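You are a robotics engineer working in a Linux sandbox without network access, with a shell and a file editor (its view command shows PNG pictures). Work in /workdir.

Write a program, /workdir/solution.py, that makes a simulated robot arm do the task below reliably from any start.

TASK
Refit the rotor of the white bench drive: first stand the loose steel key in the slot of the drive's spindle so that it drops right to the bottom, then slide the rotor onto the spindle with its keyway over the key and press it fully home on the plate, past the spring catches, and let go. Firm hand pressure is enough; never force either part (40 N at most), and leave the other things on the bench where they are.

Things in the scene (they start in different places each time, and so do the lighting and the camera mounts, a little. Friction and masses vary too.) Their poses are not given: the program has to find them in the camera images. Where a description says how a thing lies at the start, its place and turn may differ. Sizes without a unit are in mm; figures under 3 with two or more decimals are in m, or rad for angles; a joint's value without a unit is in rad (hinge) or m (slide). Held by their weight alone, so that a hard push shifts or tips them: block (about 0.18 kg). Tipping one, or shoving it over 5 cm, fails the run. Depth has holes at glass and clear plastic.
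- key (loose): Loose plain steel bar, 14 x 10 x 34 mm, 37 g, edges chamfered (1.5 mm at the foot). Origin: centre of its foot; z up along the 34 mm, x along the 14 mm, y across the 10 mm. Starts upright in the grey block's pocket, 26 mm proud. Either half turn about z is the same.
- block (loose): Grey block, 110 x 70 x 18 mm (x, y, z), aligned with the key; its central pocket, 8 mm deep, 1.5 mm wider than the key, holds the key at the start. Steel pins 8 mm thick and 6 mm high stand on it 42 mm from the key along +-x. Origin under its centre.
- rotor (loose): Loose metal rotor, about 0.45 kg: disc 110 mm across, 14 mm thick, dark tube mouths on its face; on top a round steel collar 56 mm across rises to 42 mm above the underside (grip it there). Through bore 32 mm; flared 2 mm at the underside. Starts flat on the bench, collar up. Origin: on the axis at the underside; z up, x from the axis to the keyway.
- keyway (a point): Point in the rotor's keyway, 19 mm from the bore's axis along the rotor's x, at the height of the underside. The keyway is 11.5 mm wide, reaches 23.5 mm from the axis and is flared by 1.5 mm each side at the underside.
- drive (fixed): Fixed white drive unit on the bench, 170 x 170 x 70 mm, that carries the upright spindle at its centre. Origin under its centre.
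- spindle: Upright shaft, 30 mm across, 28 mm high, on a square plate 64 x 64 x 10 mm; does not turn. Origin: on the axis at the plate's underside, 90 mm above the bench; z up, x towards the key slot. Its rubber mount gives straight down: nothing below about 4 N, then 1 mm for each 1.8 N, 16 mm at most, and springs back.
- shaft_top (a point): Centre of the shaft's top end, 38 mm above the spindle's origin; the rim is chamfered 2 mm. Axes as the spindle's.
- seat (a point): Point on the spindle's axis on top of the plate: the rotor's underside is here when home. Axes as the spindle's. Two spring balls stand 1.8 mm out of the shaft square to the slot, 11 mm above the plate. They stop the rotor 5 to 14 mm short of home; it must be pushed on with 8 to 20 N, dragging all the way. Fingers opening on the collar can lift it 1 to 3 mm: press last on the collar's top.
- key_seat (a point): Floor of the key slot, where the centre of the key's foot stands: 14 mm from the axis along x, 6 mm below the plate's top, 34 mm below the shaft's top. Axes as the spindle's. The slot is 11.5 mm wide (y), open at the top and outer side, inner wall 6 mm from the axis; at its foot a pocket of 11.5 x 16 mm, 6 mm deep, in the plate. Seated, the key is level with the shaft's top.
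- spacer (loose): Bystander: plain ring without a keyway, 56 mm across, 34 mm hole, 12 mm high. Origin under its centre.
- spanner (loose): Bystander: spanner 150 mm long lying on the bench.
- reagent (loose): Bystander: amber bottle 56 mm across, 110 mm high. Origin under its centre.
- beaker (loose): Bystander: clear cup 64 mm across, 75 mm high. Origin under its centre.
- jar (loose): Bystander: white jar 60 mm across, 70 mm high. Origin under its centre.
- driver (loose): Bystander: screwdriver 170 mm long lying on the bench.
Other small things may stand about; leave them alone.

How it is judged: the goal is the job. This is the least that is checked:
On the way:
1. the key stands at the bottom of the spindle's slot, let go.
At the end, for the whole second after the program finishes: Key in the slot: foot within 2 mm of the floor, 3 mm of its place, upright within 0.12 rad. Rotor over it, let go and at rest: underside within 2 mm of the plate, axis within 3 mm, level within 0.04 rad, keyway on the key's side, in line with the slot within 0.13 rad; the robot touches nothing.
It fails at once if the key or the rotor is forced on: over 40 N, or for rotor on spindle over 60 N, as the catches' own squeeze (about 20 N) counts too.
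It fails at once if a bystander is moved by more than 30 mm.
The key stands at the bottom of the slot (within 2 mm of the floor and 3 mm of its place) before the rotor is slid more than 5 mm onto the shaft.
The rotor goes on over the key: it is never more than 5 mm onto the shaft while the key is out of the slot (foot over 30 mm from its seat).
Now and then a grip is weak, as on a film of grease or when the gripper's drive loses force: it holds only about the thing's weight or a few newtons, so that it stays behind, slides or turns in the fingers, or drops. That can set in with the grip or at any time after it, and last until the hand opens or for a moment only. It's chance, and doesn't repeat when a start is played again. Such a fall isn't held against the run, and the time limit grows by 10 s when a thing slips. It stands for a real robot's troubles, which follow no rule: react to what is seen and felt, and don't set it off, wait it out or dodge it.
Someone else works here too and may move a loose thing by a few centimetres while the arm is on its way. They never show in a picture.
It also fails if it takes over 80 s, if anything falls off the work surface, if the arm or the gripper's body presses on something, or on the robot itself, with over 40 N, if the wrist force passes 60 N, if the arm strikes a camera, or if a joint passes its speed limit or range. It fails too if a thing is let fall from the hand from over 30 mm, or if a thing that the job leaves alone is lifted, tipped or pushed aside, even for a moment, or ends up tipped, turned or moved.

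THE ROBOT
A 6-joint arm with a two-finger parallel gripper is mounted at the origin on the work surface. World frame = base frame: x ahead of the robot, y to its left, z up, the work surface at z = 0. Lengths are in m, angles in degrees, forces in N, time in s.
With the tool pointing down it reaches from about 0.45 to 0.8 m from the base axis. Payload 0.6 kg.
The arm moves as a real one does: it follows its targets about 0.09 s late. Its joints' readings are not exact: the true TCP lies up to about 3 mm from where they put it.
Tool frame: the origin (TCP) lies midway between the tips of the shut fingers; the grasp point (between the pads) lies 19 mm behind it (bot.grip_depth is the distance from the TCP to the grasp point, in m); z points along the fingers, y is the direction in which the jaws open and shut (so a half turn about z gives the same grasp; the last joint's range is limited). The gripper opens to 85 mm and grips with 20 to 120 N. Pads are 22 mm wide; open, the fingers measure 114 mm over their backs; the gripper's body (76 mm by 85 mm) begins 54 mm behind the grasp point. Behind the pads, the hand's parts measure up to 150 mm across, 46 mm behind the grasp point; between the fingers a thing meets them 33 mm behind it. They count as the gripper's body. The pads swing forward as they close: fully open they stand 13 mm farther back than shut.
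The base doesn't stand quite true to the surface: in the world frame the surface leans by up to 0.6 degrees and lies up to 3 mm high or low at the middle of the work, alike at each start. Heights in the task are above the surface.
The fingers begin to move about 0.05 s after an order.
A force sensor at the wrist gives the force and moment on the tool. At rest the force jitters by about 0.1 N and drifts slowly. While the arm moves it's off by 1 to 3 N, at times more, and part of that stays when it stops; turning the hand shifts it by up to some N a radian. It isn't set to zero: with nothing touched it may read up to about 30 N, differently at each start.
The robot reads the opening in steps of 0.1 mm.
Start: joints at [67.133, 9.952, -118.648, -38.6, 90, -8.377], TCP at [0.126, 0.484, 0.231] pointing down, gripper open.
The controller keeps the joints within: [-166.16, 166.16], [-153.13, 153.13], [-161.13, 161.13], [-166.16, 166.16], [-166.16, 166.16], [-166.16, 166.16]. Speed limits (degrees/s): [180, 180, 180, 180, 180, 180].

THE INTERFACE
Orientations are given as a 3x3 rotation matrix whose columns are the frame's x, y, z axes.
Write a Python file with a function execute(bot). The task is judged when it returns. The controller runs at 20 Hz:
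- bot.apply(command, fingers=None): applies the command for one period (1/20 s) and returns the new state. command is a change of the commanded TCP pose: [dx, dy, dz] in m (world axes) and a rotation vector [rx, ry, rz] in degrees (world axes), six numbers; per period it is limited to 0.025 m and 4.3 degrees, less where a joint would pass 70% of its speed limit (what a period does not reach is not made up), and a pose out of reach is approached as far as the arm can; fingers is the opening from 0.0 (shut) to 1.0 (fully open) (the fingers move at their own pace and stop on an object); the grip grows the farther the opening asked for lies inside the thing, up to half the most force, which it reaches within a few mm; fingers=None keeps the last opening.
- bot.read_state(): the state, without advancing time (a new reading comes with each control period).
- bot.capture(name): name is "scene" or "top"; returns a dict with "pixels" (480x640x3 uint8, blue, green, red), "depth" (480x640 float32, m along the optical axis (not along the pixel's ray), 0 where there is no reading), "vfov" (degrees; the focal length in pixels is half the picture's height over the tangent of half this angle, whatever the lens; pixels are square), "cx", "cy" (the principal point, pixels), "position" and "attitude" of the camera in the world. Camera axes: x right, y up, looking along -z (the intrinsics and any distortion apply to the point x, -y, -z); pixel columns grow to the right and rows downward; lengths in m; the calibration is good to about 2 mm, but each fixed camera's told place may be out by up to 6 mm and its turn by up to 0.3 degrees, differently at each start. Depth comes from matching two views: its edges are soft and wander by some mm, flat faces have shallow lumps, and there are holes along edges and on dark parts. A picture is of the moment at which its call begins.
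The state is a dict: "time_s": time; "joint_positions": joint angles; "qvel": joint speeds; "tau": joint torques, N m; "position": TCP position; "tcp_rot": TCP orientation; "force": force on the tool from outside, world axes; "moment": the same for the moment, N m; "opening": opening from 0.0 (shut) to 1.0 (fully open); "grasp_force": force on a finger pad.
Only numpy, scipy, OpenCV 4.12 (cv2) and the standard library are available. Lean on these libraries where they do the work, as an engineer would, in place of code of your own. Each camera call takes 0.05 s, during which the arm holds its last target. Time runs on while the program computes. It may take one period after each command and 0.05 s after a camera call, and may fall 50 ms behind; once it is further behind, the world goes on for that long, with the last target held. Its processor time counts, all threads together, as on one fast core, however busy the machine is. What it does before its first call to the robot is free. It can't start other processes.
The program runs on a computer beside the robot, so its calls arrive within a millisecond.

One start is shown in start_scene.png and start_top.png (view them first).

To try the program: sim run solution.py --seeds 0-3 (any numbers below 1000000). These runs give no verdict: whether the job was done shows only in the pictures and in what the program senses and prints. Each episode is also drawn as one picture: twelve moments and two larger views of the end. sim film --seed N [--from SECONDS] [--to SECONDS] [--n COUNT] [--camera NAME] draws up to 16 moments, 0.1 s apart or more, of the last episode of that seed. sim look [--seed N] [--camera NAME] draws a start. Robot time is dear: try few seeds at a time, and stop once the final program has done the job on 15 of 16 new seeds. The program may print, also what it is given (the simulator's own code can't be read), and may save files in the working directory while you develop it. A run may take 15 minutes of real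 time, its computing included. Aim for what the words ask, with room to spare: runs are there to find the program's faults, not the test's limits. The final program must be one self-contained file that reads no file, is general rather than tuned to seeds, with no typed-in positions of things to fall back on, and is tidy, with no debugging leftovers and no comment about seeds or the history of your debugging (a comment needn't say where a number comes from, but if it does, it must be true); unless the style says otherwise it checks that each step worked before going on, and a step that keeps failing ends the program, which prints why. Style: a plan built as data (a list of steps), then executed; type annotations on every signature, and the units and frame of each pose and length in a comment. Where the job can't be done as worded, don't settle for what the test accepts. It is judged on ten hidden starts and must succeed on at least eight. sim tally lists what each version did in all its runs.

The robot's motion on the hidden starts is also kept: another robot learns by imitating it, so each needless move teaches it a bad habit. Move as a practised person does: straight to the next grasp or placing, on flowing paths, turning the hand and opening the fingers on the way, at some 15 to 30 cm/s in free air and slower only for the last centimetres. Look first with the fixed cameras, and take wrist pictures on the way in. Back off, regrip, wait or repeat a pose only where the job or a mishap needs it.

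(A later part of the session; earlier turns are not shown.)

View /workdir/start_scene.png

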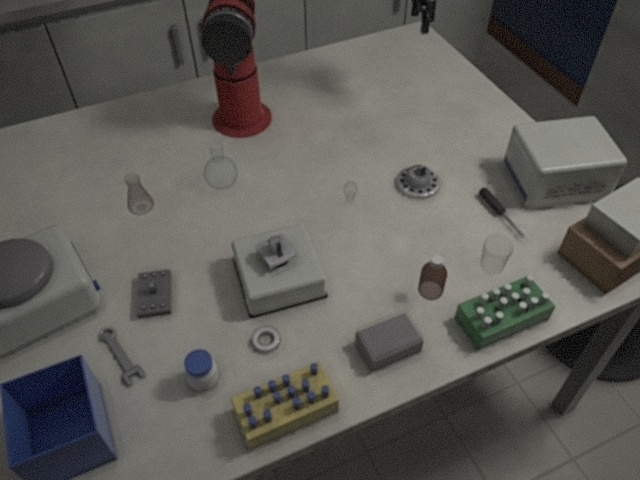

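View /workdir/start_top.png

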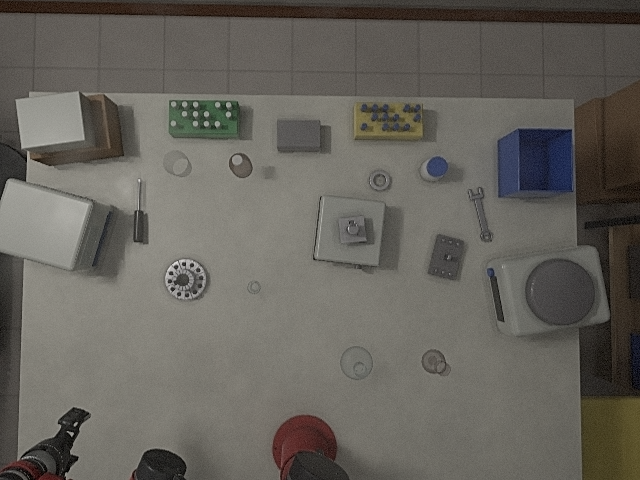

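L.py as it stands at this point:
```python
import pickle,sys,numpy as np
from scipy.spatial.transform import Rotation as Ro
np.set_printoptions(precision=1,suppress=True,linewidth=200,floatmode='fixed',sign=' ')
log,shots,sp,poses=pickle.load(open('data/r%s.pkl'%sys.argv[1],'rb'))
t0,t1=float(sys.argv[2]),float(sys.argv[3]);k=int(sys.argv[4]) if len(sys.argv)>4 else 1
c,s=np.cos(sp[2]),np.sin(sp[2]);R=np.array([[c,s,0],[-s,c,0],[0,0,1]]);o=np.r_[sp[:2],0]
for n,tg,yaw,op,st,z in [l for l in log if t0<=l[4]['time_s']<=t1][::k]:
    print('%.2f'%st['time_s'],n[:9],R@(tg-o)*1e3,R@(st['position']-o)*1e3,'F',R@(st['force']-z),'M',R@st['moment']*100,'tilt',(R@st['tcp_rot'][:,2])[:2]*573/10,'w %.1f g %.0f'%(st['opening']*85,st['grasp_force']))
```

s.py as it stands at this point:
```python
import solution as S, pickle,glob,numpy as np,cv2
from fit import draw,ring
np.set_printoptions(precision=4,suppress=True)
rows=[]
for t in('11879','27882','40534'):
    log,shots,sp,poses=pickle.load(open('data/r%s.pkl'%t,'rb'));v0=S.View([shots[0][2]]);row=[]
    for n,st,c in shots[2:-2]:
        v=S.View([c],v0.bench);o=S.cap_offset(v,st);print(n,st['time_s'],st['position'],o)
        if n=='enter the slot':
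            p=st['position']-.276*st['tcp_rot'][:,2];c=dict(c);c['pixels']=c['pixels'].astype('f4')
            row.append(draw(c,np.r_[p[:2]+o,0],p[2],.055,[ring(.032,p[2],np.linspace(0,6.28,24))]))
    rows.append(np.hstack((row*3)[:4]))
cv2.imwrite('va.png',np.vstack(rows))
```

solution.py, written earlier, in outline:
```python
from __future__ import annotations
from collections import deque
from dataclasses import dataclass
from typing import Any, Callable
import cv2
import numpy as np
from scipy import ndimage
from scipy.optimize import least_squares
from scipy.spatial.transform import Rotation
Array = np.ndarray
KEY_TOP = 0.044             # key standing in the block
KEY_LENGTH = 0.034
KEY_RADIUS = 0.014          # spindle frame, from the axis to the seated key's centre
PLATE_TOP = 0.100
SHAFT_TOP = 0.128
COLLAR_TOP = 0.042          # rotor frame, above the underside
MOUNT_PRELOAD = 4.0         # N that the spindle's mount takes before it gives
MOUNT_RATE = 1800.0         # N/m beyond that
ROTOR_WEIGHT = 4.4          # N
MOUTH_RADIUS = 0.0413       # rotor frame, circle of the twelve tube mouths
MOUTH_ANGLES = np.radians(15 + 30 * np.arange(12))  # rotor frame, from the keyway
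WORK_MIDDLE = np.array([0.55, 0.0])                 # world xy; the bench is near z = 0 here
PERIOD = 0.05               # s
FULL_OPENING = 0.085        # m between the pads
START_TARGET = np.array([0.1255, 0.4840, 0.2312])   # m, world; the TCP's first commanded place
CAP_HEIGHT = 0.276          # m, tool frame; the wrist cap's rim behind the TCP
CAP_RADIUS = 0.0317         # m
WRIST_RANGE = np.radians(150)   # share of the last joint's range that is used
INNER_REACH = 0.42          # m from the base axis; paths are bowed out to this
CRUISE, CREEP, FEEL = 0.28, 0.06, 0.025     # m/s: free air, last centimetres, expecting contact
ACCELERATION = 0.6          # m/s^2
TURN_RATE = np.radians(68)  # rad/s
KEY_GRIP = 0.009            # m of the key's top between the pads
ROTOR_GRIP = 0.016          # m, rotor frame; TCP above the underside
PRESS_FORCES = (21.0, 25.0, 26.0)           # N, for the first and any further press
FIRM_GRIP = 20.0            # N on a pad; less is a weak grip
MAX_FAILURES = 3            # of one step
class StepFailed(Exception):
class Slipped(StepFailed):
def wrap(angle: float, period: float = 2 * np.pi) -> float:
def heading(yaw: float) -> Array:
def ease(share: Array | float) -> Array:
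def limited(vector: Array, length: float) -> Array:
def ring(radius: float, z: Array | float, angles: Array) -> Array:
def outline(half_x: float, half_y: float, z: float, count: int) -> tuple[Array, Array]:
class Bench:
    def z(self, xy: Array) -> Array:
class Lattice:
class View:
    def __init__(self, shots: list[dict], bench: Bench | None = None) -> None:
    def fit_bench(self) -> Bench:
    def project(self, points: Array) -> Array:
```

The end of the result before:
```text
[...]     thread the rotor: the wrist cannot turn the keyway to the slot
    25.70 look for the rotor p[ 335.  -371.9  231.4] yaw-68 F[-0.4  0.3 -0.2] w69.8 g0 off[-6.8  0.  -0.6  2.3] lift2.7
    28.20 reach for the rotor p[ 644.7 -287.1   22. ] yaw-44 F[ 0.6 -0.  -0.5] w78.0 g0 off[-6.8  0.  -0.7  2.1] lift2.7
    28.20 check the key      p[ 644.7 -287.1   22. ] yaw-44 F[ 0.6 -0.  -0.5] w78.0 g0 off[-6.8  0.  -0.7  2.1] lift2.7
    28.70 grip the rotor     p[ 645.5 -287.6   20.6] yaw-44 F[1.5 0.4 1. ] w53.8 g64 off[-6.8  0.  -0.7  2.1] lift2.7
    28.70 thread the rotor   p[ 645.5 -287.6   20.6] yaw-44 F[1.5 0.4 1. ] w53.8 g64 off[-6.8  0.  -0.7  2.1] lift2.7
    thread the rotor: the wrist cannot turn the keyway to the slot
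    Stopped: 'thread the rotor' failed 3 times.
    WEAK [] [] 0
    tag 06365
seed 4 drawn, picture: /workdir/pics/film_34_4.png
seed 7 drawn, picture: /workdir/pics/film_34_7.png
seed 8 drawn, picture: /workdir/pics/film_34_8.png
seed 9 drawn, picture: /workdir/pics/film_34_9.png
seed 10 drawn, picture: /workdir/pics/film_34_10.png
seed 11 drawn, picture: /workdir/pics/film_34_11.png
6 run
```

```bash
cd /workdir; wc -l solution.py; grep -E '^\s*(def|class) ' solution.py | awk '{print $2}' | cut -d'(' -f1 | sort | uniq -d; python3 L.py 41052 8.7 11.1 1|cut -c1-140;  python3 L.py 18873 5.8 7.9 3|cut -c1-140; python3 L.py 40421 7.9 8.6 1|cut -c1-150; cat > s.py <<'E'
import solution as S, pickle,glob,numpy as np,cv2
np.set_printoptions(precision=4,suppress=True)
rows=[]
for t in('40421','41052','40534'):
    log,shots,sp,poses=pickle.load(open('data/r%s.pkl'%t,'rb'));v0=S.View([s[2] for s in shots[:2]]);row=[]
    r=S.turn_to_keyway(v0,S.ROTOR.fit(v0,S.Relief(v0).find(S.rotor_shape,.06,[0]))[0]);print(r,poses['rotor'])
    u,w=v0.project(np.r_[r[:2],0.02]).astype(int)
    for n,st,c in [s for s in shots if 'the rotor' in s[0]][:5]:
        v=S.View([c],v0.bench);im=v.pixels*1.4;m=np.isnan(v.image(.7,True));im[m]=im[m]*.7+[0,70,0]
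        d=S.displacement(v0,v,r[:2]);print(st['time_s'],st['position'],d,None if d is None else (S.ROTOR.fit(v,r+[*d,0]),S.ROTOR.fit(v,r+[*d,0],False)[0]))
        row.append(cv2.resize(np.clip(im,0,255).astype('u1')[w-45:w+45,u-45:u+45],None,fx=4,fy=4,interpolation=cv2.INTER_NEAREST))
    rows.append(np.hstack((row+[row[0]*0]*5)[:5]))
cv2.imwrite('va.png',np.vstack(rows))
E
python3 s.py
```

View /workdir/va.png

```text
1031 solution.py
__init__
find
score
8.70 enter the [  18.0    3.0  133.3] [  18.1    2.9  135.4] F [ 0.1 -0.1 -0.1] M [ 7.7 10.7 -1.1] tilt [ 0.0 -0.0] w 7.7 g 60
8.75 enter the [  18.0    3.0  132.0] [  18.1    2.9  134.1] F [-0.0  0.3 -0.2] M [ 6.1 11.9 -1.9] tilt [ 0.0 -0.0] w 7.7 g 60
8.80 enter the [  18.0    3.0  130.8] [  18.1    2.9  132.9] F [ 0.1  0.1 -0.2] M [ 5.6 10.1 -1.6] tilt [ 0.0 -0.0] w 7.7 g 60
8.85 enter the [  18.0    3.0  130.0] [  18.1    2.9  131.6] F [ 0.2 -0.1 -0.4] M [ 5.1  9.7 -2.3] tilt [ 0.0 -0.0] w 7.7 g 60
8.90 enter the [  18.0    3.0  129.3] [  18.2    2.9  130.7] F [-1.7  0.8  3.7] M [10.6 54.0 -3.6] tilt [ 0.0 -0.0] w 7.7 g 63
8.95 enter the [  18.0    3.0  129.9] [  18.3    2.9  130.4] F [-3.7  0.3  4.4] M [ 8.7 92.0 -3.3] tilt [ 0.1 -0.0] w 7.7 g 63
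9.00 enter the [  18.0    3.0  131.2] [  18.2    2.9  130.1] F [-2.7  0.1  4.2] M [11.4 71.2 -3.4] tilt [ 0.0 -0.0] w 7.7 g 63
9.05 enter the [  18.0    3.0  132.6] [  18.2    2.9  130.5] F [-1.8  0.0  3.7] M [ 4.4 49.6 -3.0] tilt [ 0.0 -0.0] w 7.7 g 63
9.10 enter the [  18.0    3.0  133.2] [  17.9    3.0  131.1] F [ 0.2 -0.4  0.1] M [ 7.9  9.0 -2.2] tilt [-0.0  0.0] w 7.7 g 60
9.15 enter the [  18.0    3.0  133.2] [  17.3    3.1  131.4] F [ 0.0 -0.1 -0.3] M [ 5.3 10.5 -0.9] tilt [-0.1  0.0] w 7.7 g 60
9.20 enter the [  18.0    3.0  133.2] [  17.3    3.1  132.0] F [-0.3  0.0 -0.2] M [ 7.4 11.0 -2.2] tilt [-0.1  0.0] w 7.7 g 60
9.25 enter the [  18.0    3.0  133.2] [  17.7    3.0  132.5] F [-0.4  0.1  0.0] M [ 5.4  9.9 -1.0] tilt [-0.1  0.0] w 7.7 g 60
9.30 drop the  [  17.5    3.0  133.2] [  17.7    3.0  132.6] F [ 0.1  0.1 -0.0] M [ 6.3  9.5 -1.8] tilt [-0.1  0.0] w 7.7 g 60
9.35 drop the  [  17.0    3.0  133.2] [  17.6    3.1  132.7] F [-0.1  0.3 -0.6] M [ 6.7 12.0 -1.7] tilt [-0.1  0.0] w 7.7 g 60
9.40 drop the  [  16.5    3.0  133.2] [  17.6    3.0  133.1] F [ 0.5 -0.3 -0.0] M [ 6.4  9.3 -0.9] tilt [-0.0  0.0] w 7.7 g 60
9.45 drop the  [  16.0    3.0  133.2] [  17.1    3.1  133.3] F [-0.1 -0.2 -0.1] M [ 7.0 10.2 -1.2] tilt [-0.0  0.0] w 7.7 g 60
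9.50 drop the  [  15.5    3.0  133.2] [  16.5    3.3  133.2] F [-0.3  0.3 -0.2] M [ 6.5 11.4 -3.1] tilt [-0.0  0.0] w 7.7 g 60
9.55 drop the  [  15.0    3.0  133.2] [  15.9    3.3  133.1] F [-0.3  0.2 -0.3] M [ 5.7  9.3 -1.4] tilt [-0.0  0.0] w 7.7 g 60
9.60 drop the  [  14.5    3.0  133.2] [  15.4    3.4  133.2] F [ 0.3 -0.1 -0.3] M [ 6.0  8.9 -1.2] tilt [-0.0  0.0] w 7.7 g 60
9.65 drop the  [  14.0    3.0  133.2] [  14.9    3.5  133.2] F [-0.1  0.1 -0.1] M [ 6.3 10.4 -1.9] tilt [-0.0  0.0] w 7.7 g 60
9.70 drop the  [  13.5    3.0  133.2] [  14.8    3.4  133.5] F [ 1.7 -0.2 -0.8] M [  8.0 -25.1  -1.9] tilt [ 0.0  0.0] w 7.7 g 60
9.75 drop the  [  13.0    2.9  133.2] [  14.7    3.3  134.0] F [ 3.2 -0.2 -0.5] M [  8.7 -51.4  -0.3] tilt [ 0.1  0.0] w 7.7 g 60
9.80 drop the  [  13.3    2.9  133.2] [  14.6    3.2  134.3] F [ 4.8 -0.0 -0.8] M [  9.4 -87.4  -0.5] tilt [ 0.2  0.0] w 7.7 g 60
9.85 drop the  [  13.6    2.9  133.2] [  14.6    3.2  134.5] F [ 4.4  0.0 -0.8] M [ 13.3 -85.7  -1.2] tilt [ 0.2  0.0] w 7.7 g 60
9.90 drop the  [  13.9    2.9  133.2] [  14.7    3.2  134.5] F [ 4.6  0.1 -0.1] M [ 15.1 -82.0  -0.6] tilt [ 0.2  0.0] w 7.7 g 60
9.95 drop the  [  14.2    2.9  133.2] [  14.6    3.2  134.5] F [ 4.6  0.1  0.1] M [ 14.1 -83.5  -0.9] tilt [ 0.2  0.0] w 7.7 g 60
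10.00 drop the  [  14.5    2.9  133.2] [  14.7    3.2  134.5] F [ 4.0  0.3  0.1] M [ 16.7 -70.6  -0.9] tilt [ 0.2  0.0] w 7.7 g 60
10.05 drop the  [  14.8    3.0  133.2] [  14.7    3.1  134.3] F [ 2.9  0.0  0.4] M [ 10.3 -52.8  -2.1] tilt [ 0.2  0.0] w 7.7 g 60
10.10 drop the  [  15.1    3.0  133.2] [  14.7    2.9  134.0] F [ 2.6  0.0  0.5] M [  8.2 -45.6   0.4] tilt [ 0.1 -0.0] w 7.7 g 60
10.15 drop the  [  15.4    3.0  133.2] [  14.8    2.9  133.6] F [ 2.3 -0.3  0.1] M [  5.9 -33.8  -0.4] tilt [ 0.0 -0.0] w 7.7 g 60
10.20 drop the  [  15.7    2.9  133.2] [  14.8    2.9  133.2] F [ 1.7 -0.4  0.1] M [  6.3 -21.2  -0.5] tilt [-0.0 -0.0] w 7.7 g 60
10.25 drop the  [  16.0    2.9  133.2] [  14.9    2.8  132.9] F [ 1.1 -0.1  0.2] M [ 7.7 -7.8 -2.0] tilt [-0.1  0.0] w 7.7 g 60
10.30 drop the  [  16.2    2.9  133.2] [  14.9    2.8  132.5] F [ 0.3 -0.1 -0.0] M [ 5.6  5.4 -1.9] tilt [-0.1  0.0] w 7.7 g 60
10.35 drop the  [  16.2    2.8  133.2] [  15.1    2.8  132.4] F [ 0.3 -0.1 -0.2] M [ 6.0 10.7 -1.2] tilt [-0.2  0.0] w 7.7 g 60
10.40 drop the  [  16.2    2.8  133.2] [  15.3    2.7  132.4] F [ 0.1  0.0 -0.3] M [ 5.8  9.7 -1.9] tilt [-0.1  0.0] w 7.7 g 60
10.45 drop the  [  16.2    2.8  133.2] [  15.6    2.7  132.7] F [-0.0 -0.1 -0.1] M [ 6.7 10.7 -1.1] tilt [-0.1 -0.0] w 7.7 g 60
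10.50 drop the  [  16.2    2.8  133.2] [  15.7    2.7  132.8] F [ 0.1 -0.0 -0.2] M [ 6.2 10.6 -1.8] tilt [-0.1 -0.0] w 7.7 g 60
10.55 drop the  [  16.2    2.8  133.2] [  15.8    2.7  132.8] F [-0.1  0.0 -0.3] M [ 5.1 11.3 -1.8] tilt [-0.1 -0.0] w 9.0 g 24
10.60 drop the  [  16.2    2.8  133.2] [  15.9    2.7  132.9] F [ 0.2 -0.1  0.3] M [ 7.0 11.9 -1.6] tilt [-0.1 -0.0] w 11.9 g 0
10.65 drop the  [  16.2    2.8  133.2] [  16.0    2.6  133.0] F [ 0.0 -0.2  0.5] M [ 6.6 10.0 -0.6] tilt [-0.1 -0.0] w 14.8 g 0
10.70 drop the  [  16.2    2.8  133.2] [  16.1    2.6  133.0] F [ 0.1  0.0  0.3] M [ 7.9 11.7 -1.8] tilt [-0.1 -0.0] w 15.0 g 0
10.75 drop the  [  16.2    2.8  133.2] [  16.0    2.6  133.0] F [ 0.0  0.1  0.1] M [ 6.7 11.5 -1.2] tilt [-0.1 -0.0] w 15.0 g 0
10.80 drop the  [  16.2    2.8  133.2] [  16.1    2.6  133.0] F [ 0.3 -0.1  0.5] M [ 6.7  9.8 -0.4] tilt [-0.1 -0.0] w 10.8 g 0
10.85 drop the  [  16.2    2.8  133.2] [  16.1    2.6  133.1] F [-0.0 -0.2  0.4] M [ 6.7 10.6 -2.0] tilt [-0.1 -0.0] w 6.1 g 0
10.90 drop the  [  16.2    2.8  133.2] [  16.0    2.6  133.0] F [ 0.1 -0.1  0.1] M [ 5.9 11.7 -1.0] tilt [-0.1 -0.0] w 1.5 g 0
10.95 drop the  [  16.2    2.8  133.2] [  16.0    2.6  133.0] F [ 0.1 -0.2  0.4] M [ 6.8 11.5 -1.2] tilt [-0.1 -0.0] w 1.0 g 0
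11.00 drop the  [  16.2    2.8  133.2] [  16.1    2.6  133.1] F [ 0.1 -0.2  0.3] M [ 7.6 11.4 -1.7] tilt [-0.0 -0.0] w 1.0 g 0
11.05 reach for [  16.2    2.8  134.4] [  16.1    2.6  133.1] F [-0.0 -0.1 -0.0] M [ 6.3 11.7 -3.4] tilt [-0.0 -0.0] w 1.0 g 0
11.10 reach for [  16.2    2.8  136.3] [  16.1    2.6  133.2] F [ 0.2  0.0 -0.6] M [ 6.8  9.6 -2.3] tilt [-0.1 -0.0] w 1.7 g 0
5.80 enter the [ 18.6  -0.2 159.7] [  18.1    0.8  160.6] F [-0.6 -0.0 -1.3] M [-20.4   0.2  -9.2] tilt [-0.2  0.1] w 7.7 g 60
5.95 enter the [ 18.6  -0.2 156.5] [  19.1    0.2  158.9] F [-0.4 -0.0  0.1] M [-21.7  -1.2  -9.9] tilt [ 0.1 -0.0] w 7.7 g 60
6.10 enter the [ 18.6  -0.2 152.7] [  18.8    0.1  155.1] F [-0.3 -0.2  0.5] M [-19.8  -2.9 -10.1] tilt [ 0.0 -0.0] w 7.7 g 60
6.25 enter the [ 18.6  -0.2 149.0] [ 18.7  -0.1 151.1] F [-0.1  0.5  0.4] M [-20.4  -3.4  -9.2] tilt [ 0.0  0.0] w 7.7 g 60
6.40 enter the [ 18.6  -0.2 145.2] [ 18.7  -0.2 147.3] F [ 0.2  0.0  0.2] M [-19.2  -1.4  -9.9] tilt [ 0.0  0.0] w 7.7 g 60
6.55 enter the [ 18.6  -0.2 141.5] [ 18.6  -0.2 143.5] F [ 0.2  0.1  0.2] M [-20.1  -3.2  -8.7] tilt [ 0.0  0.0] w 7.7 g 60
6.70 enter the [ 18.6  -0.2 137.7] [ 18.6  -0.2 139.8] F [-0.1 -0.1  0.3] M [-19.3  -2.5 -10.1] tilt [ 0.0  0.0] w 7.7 g 60
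6.85 enter the [ 18.6  -0.2 134.0] [ 18.6  -0.2 136.1] F [ 0.1 -0.3  0.1] M [-19.4  -1.7 -10.0] tilt [ 0.0 -0.0] w 7.7 g 60
7.00 enter the [ 18.6  -0.2 130.7] [ 18.6  -0.2 132.3] F [-0.1 -0.1  0.1] M [-19.7  -2.6  -8.7] tilt [-0.0 -0.0] w 7.7 g 60
7.15 enter the [ 18.6  -0.2 128.5] [ 19.1  -0.4 130.5] F [-0.4 -0.0  1.8] M [-17.7   1.7  -8.1] tilt [ 0.1 -0.0] w 7.7 g 60
7.30 enter the [ 18.6  -0.2 130.2] [ 19.6  -0.5 129.6] F [ 0.7  0.3  4.0] M [-14.4  -9.3 -10.2] tilt [ 0.2 -0.1] w 7.7 g 62
7.45 enter the [ 18.6  -0.2 132.7] [ 18.3  -0.0 131.0] F [ 1.0 -0.2  1.4] M [-22.2 -17.7  -8.2] tilt [-0.1  0.0] w 7.7 g 60
7.60 enter the [ 18.6  -0.2 132.7] [  17.7    0.1  131.2] F [ 0.3  0.1  0.4] M [-23.6  -7.1  -8.1] tilt [-0.2  0.1] w 7.7 g 60
7.75 enter the [ 18.6  -0.2 132.7] [  17.8    0.0  131.5] F [ 0.4  0.2 -0.1] M [-20.7  -2.0  -7.9] tilt [-0.1  0.0] w 7.7 g 60
7.90 drop the  [ 17.6  -0.2 132.7] [ 18.1  -0.1 132.3] F [ 0.0  0.3 -0.3] M [-20.0  -1.6  -9.1] tilt [-0.1  0.0] w 7.7 g 60
7.90 enter the [  9.8  -0.7 152.4] [  9.7  -1.1 154.6] F [ 0.5  0.3 -0.1] M [ -9.1 -13.1   7.5] tilt [ 0.0 -0.0] w 7.7 g 60
7.95 enter the [  9.8  -0.7 151.1] [  9.6  -1.2 153.4] F [ 0.3 -0.2  0.1] M [-10.2 -11.7   7.3] tilt [ 0.0 -0.0] w 7.7 g 60
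8.00 enter the [  9.8  -0.7 149.9] [  9.6  -1.2 152.1] F [ 0.2  0.1  0.1] M [-10.9 -11.6   7.4] tilt [ 0.0 -0.0] w 7.7 g 60
8.05 enter the [  9.8  -0.7 148.6] [  9.6  -1.1 150.7] F [ 0.6 -0.3 -0.1] M [ -8.2 -11.8   8.0] tilt [ 0.0 -0.0] w 7.7 g 60
8.10 enter the [  9.8  -0.7 147.4] [  9.7  -1.0 149.5] F [-0.0 -0.1 -0.0] M [ -9.0 -12.3   7.5] tilt [ 0.0  0.0] w 7.7 g 60
8.15 enter the [  9.8  -0.7 146.1] [  9.7  -0.9 148.2] F [ 0.3  0.2  0.0] M [ -9.2 -12.8   7.9] tilt [ 0.0  0.0] w 8.1 g 50
8.20 enter the [  9.8  -0.7 144.9] [  9.8  -0.9 147.0] F [ 0.2 -0.2 -0.1] M [ -9.2 -11.7   8.5] tilt [ 0.0 -0.0] w 9.7 g 6
8.25 enter the [  9.8  -0.7 143.6] [  9.8  -0.9 145.7] F [ 0.3 -0.3  0.5] M [ -8.7 -10.6   7.8] tilt [ 0.0 -0.0] w 9.9 g 3
8.30 enter the [  9.8  -0.7 142.4] [  9.8  -0.9 144.5] F [ 0.3 -0.1 -0.1] M [ -9.2 -12.2   7.9] tilt [ 0.0 -0.0] w 7.3 g 57
8.35 enter the [  9.8  -0.7 141.1] [  9.8  -0.8 143.2] F [-0.0  0.1  0.1] M [ -9.0 -11.9   7.7] tilt [ 0.0  0.0] w 7.1 g 61
8.40 enter the [  9.8  -0.7 139.9] [  9.8  -0.8 141.9] F [ 0.3  0.2 -0.3] M [ -9.0 -12.0   9.0] tilt [ 0.0  0.0] w 7.1 g 61
8.45 enter the [  9.8  -0.7 138.6] [  9.8  -0.8 140.7] F [ 0.3 -0.0 -0.3] M [ -8.3 -12.4   7.5] tilt [ 0.0 -0.0] w 7.1 g 61
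8.50 enter the [  9.8  -0.7 137.4] [  9.8  -0.8 139.5] F [ 0.1  0.4  0.3] M [ -8.5 -12.6   7.6] tilt [ 0.0 -0.0] w 7.1 g 61
8.55 enter the [  9.8  -0.7 136.1] [  9.8  -0.8 138.2] F [-0.1 -0.3  0.4] M [ -8.3 -13.1   7.1] tilt [ 0.0 -0.0] w 7.1 g 61
8.60 enter the [  9.8  -0.7 134.9] [  9.8  -0.8 137.0] F [ 0.2  0.2  0.2] M [ -9.5 -11.7   7.4] tilt [ 0.0 -0.0] w 7.1 g 61
[ 0.4813  0.3335 -1.9242] [ 0.4622  0.3225 -1.9308]
11.95 [0.618  0.0468 0.161 ] None None
12.4 [0.5612 0.1602 0.1615] None None
12.85 [0.5053 0.2737 0.1552] [-0.0188 -0.0105] ((array([ 0.4599,  0.321 , -1.8784]), 0.7305984497070312, 0.2222222222222222), array([ 0.4614,  0.3198, -1.9242]))
15.05 [0.2877 0.409  0.2305] [-0.0188 -0.0105] ((array([ 0.4619,  0.3225, -1.9439]), 0.7358821762932671, 1.0), array([ 0.4622,  0.3228, -1.9242]))
15.1 [0.2871 0.4093 0.2304] [-0.0188 -0.0105] ((array([ 0.4624,  0.3225, -1.9308]), 0.7418574227227105, 1.0), array([ 0.4624,  0.3225, -1.9242]))
[ 0.4645  0.3193 -1.2435] [ 0.4742  0.3317 -1.2435]
11.5 [0.557  0.0171 0.1553] None None
11.95 [0.5233 0.1314 0.1614] None None
12.4 [0.4875 0.2531 0.1553] None None
12.85 [0.4681 0.3227 0.0934] [0.0102 0.0134] ((array([ 0.4734,  0.3317, -1.2174]), 0.756306479958927, 0.4722222222222222), array([ 0.4742,  0.3317, -1.2435]))
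[0.421  0.2025 2.9518] [0.4377 0.1909 2.9845]
11.3 [ 0.614  -0.0321  0.1514] None None
11.75 [0.546  0.0503 0.1614] None None
12.2 [0.467  0.1475 0.1563] None None
12.65 [0.4226 0.2039 0.0966] [ 0.0159 -0.0101] ((array([0.4377, 0.1909, 2.9845]), 0.7397605895996093, 0.5555555555555556), array([0.4382, 0.1919, 2.9518]))
```

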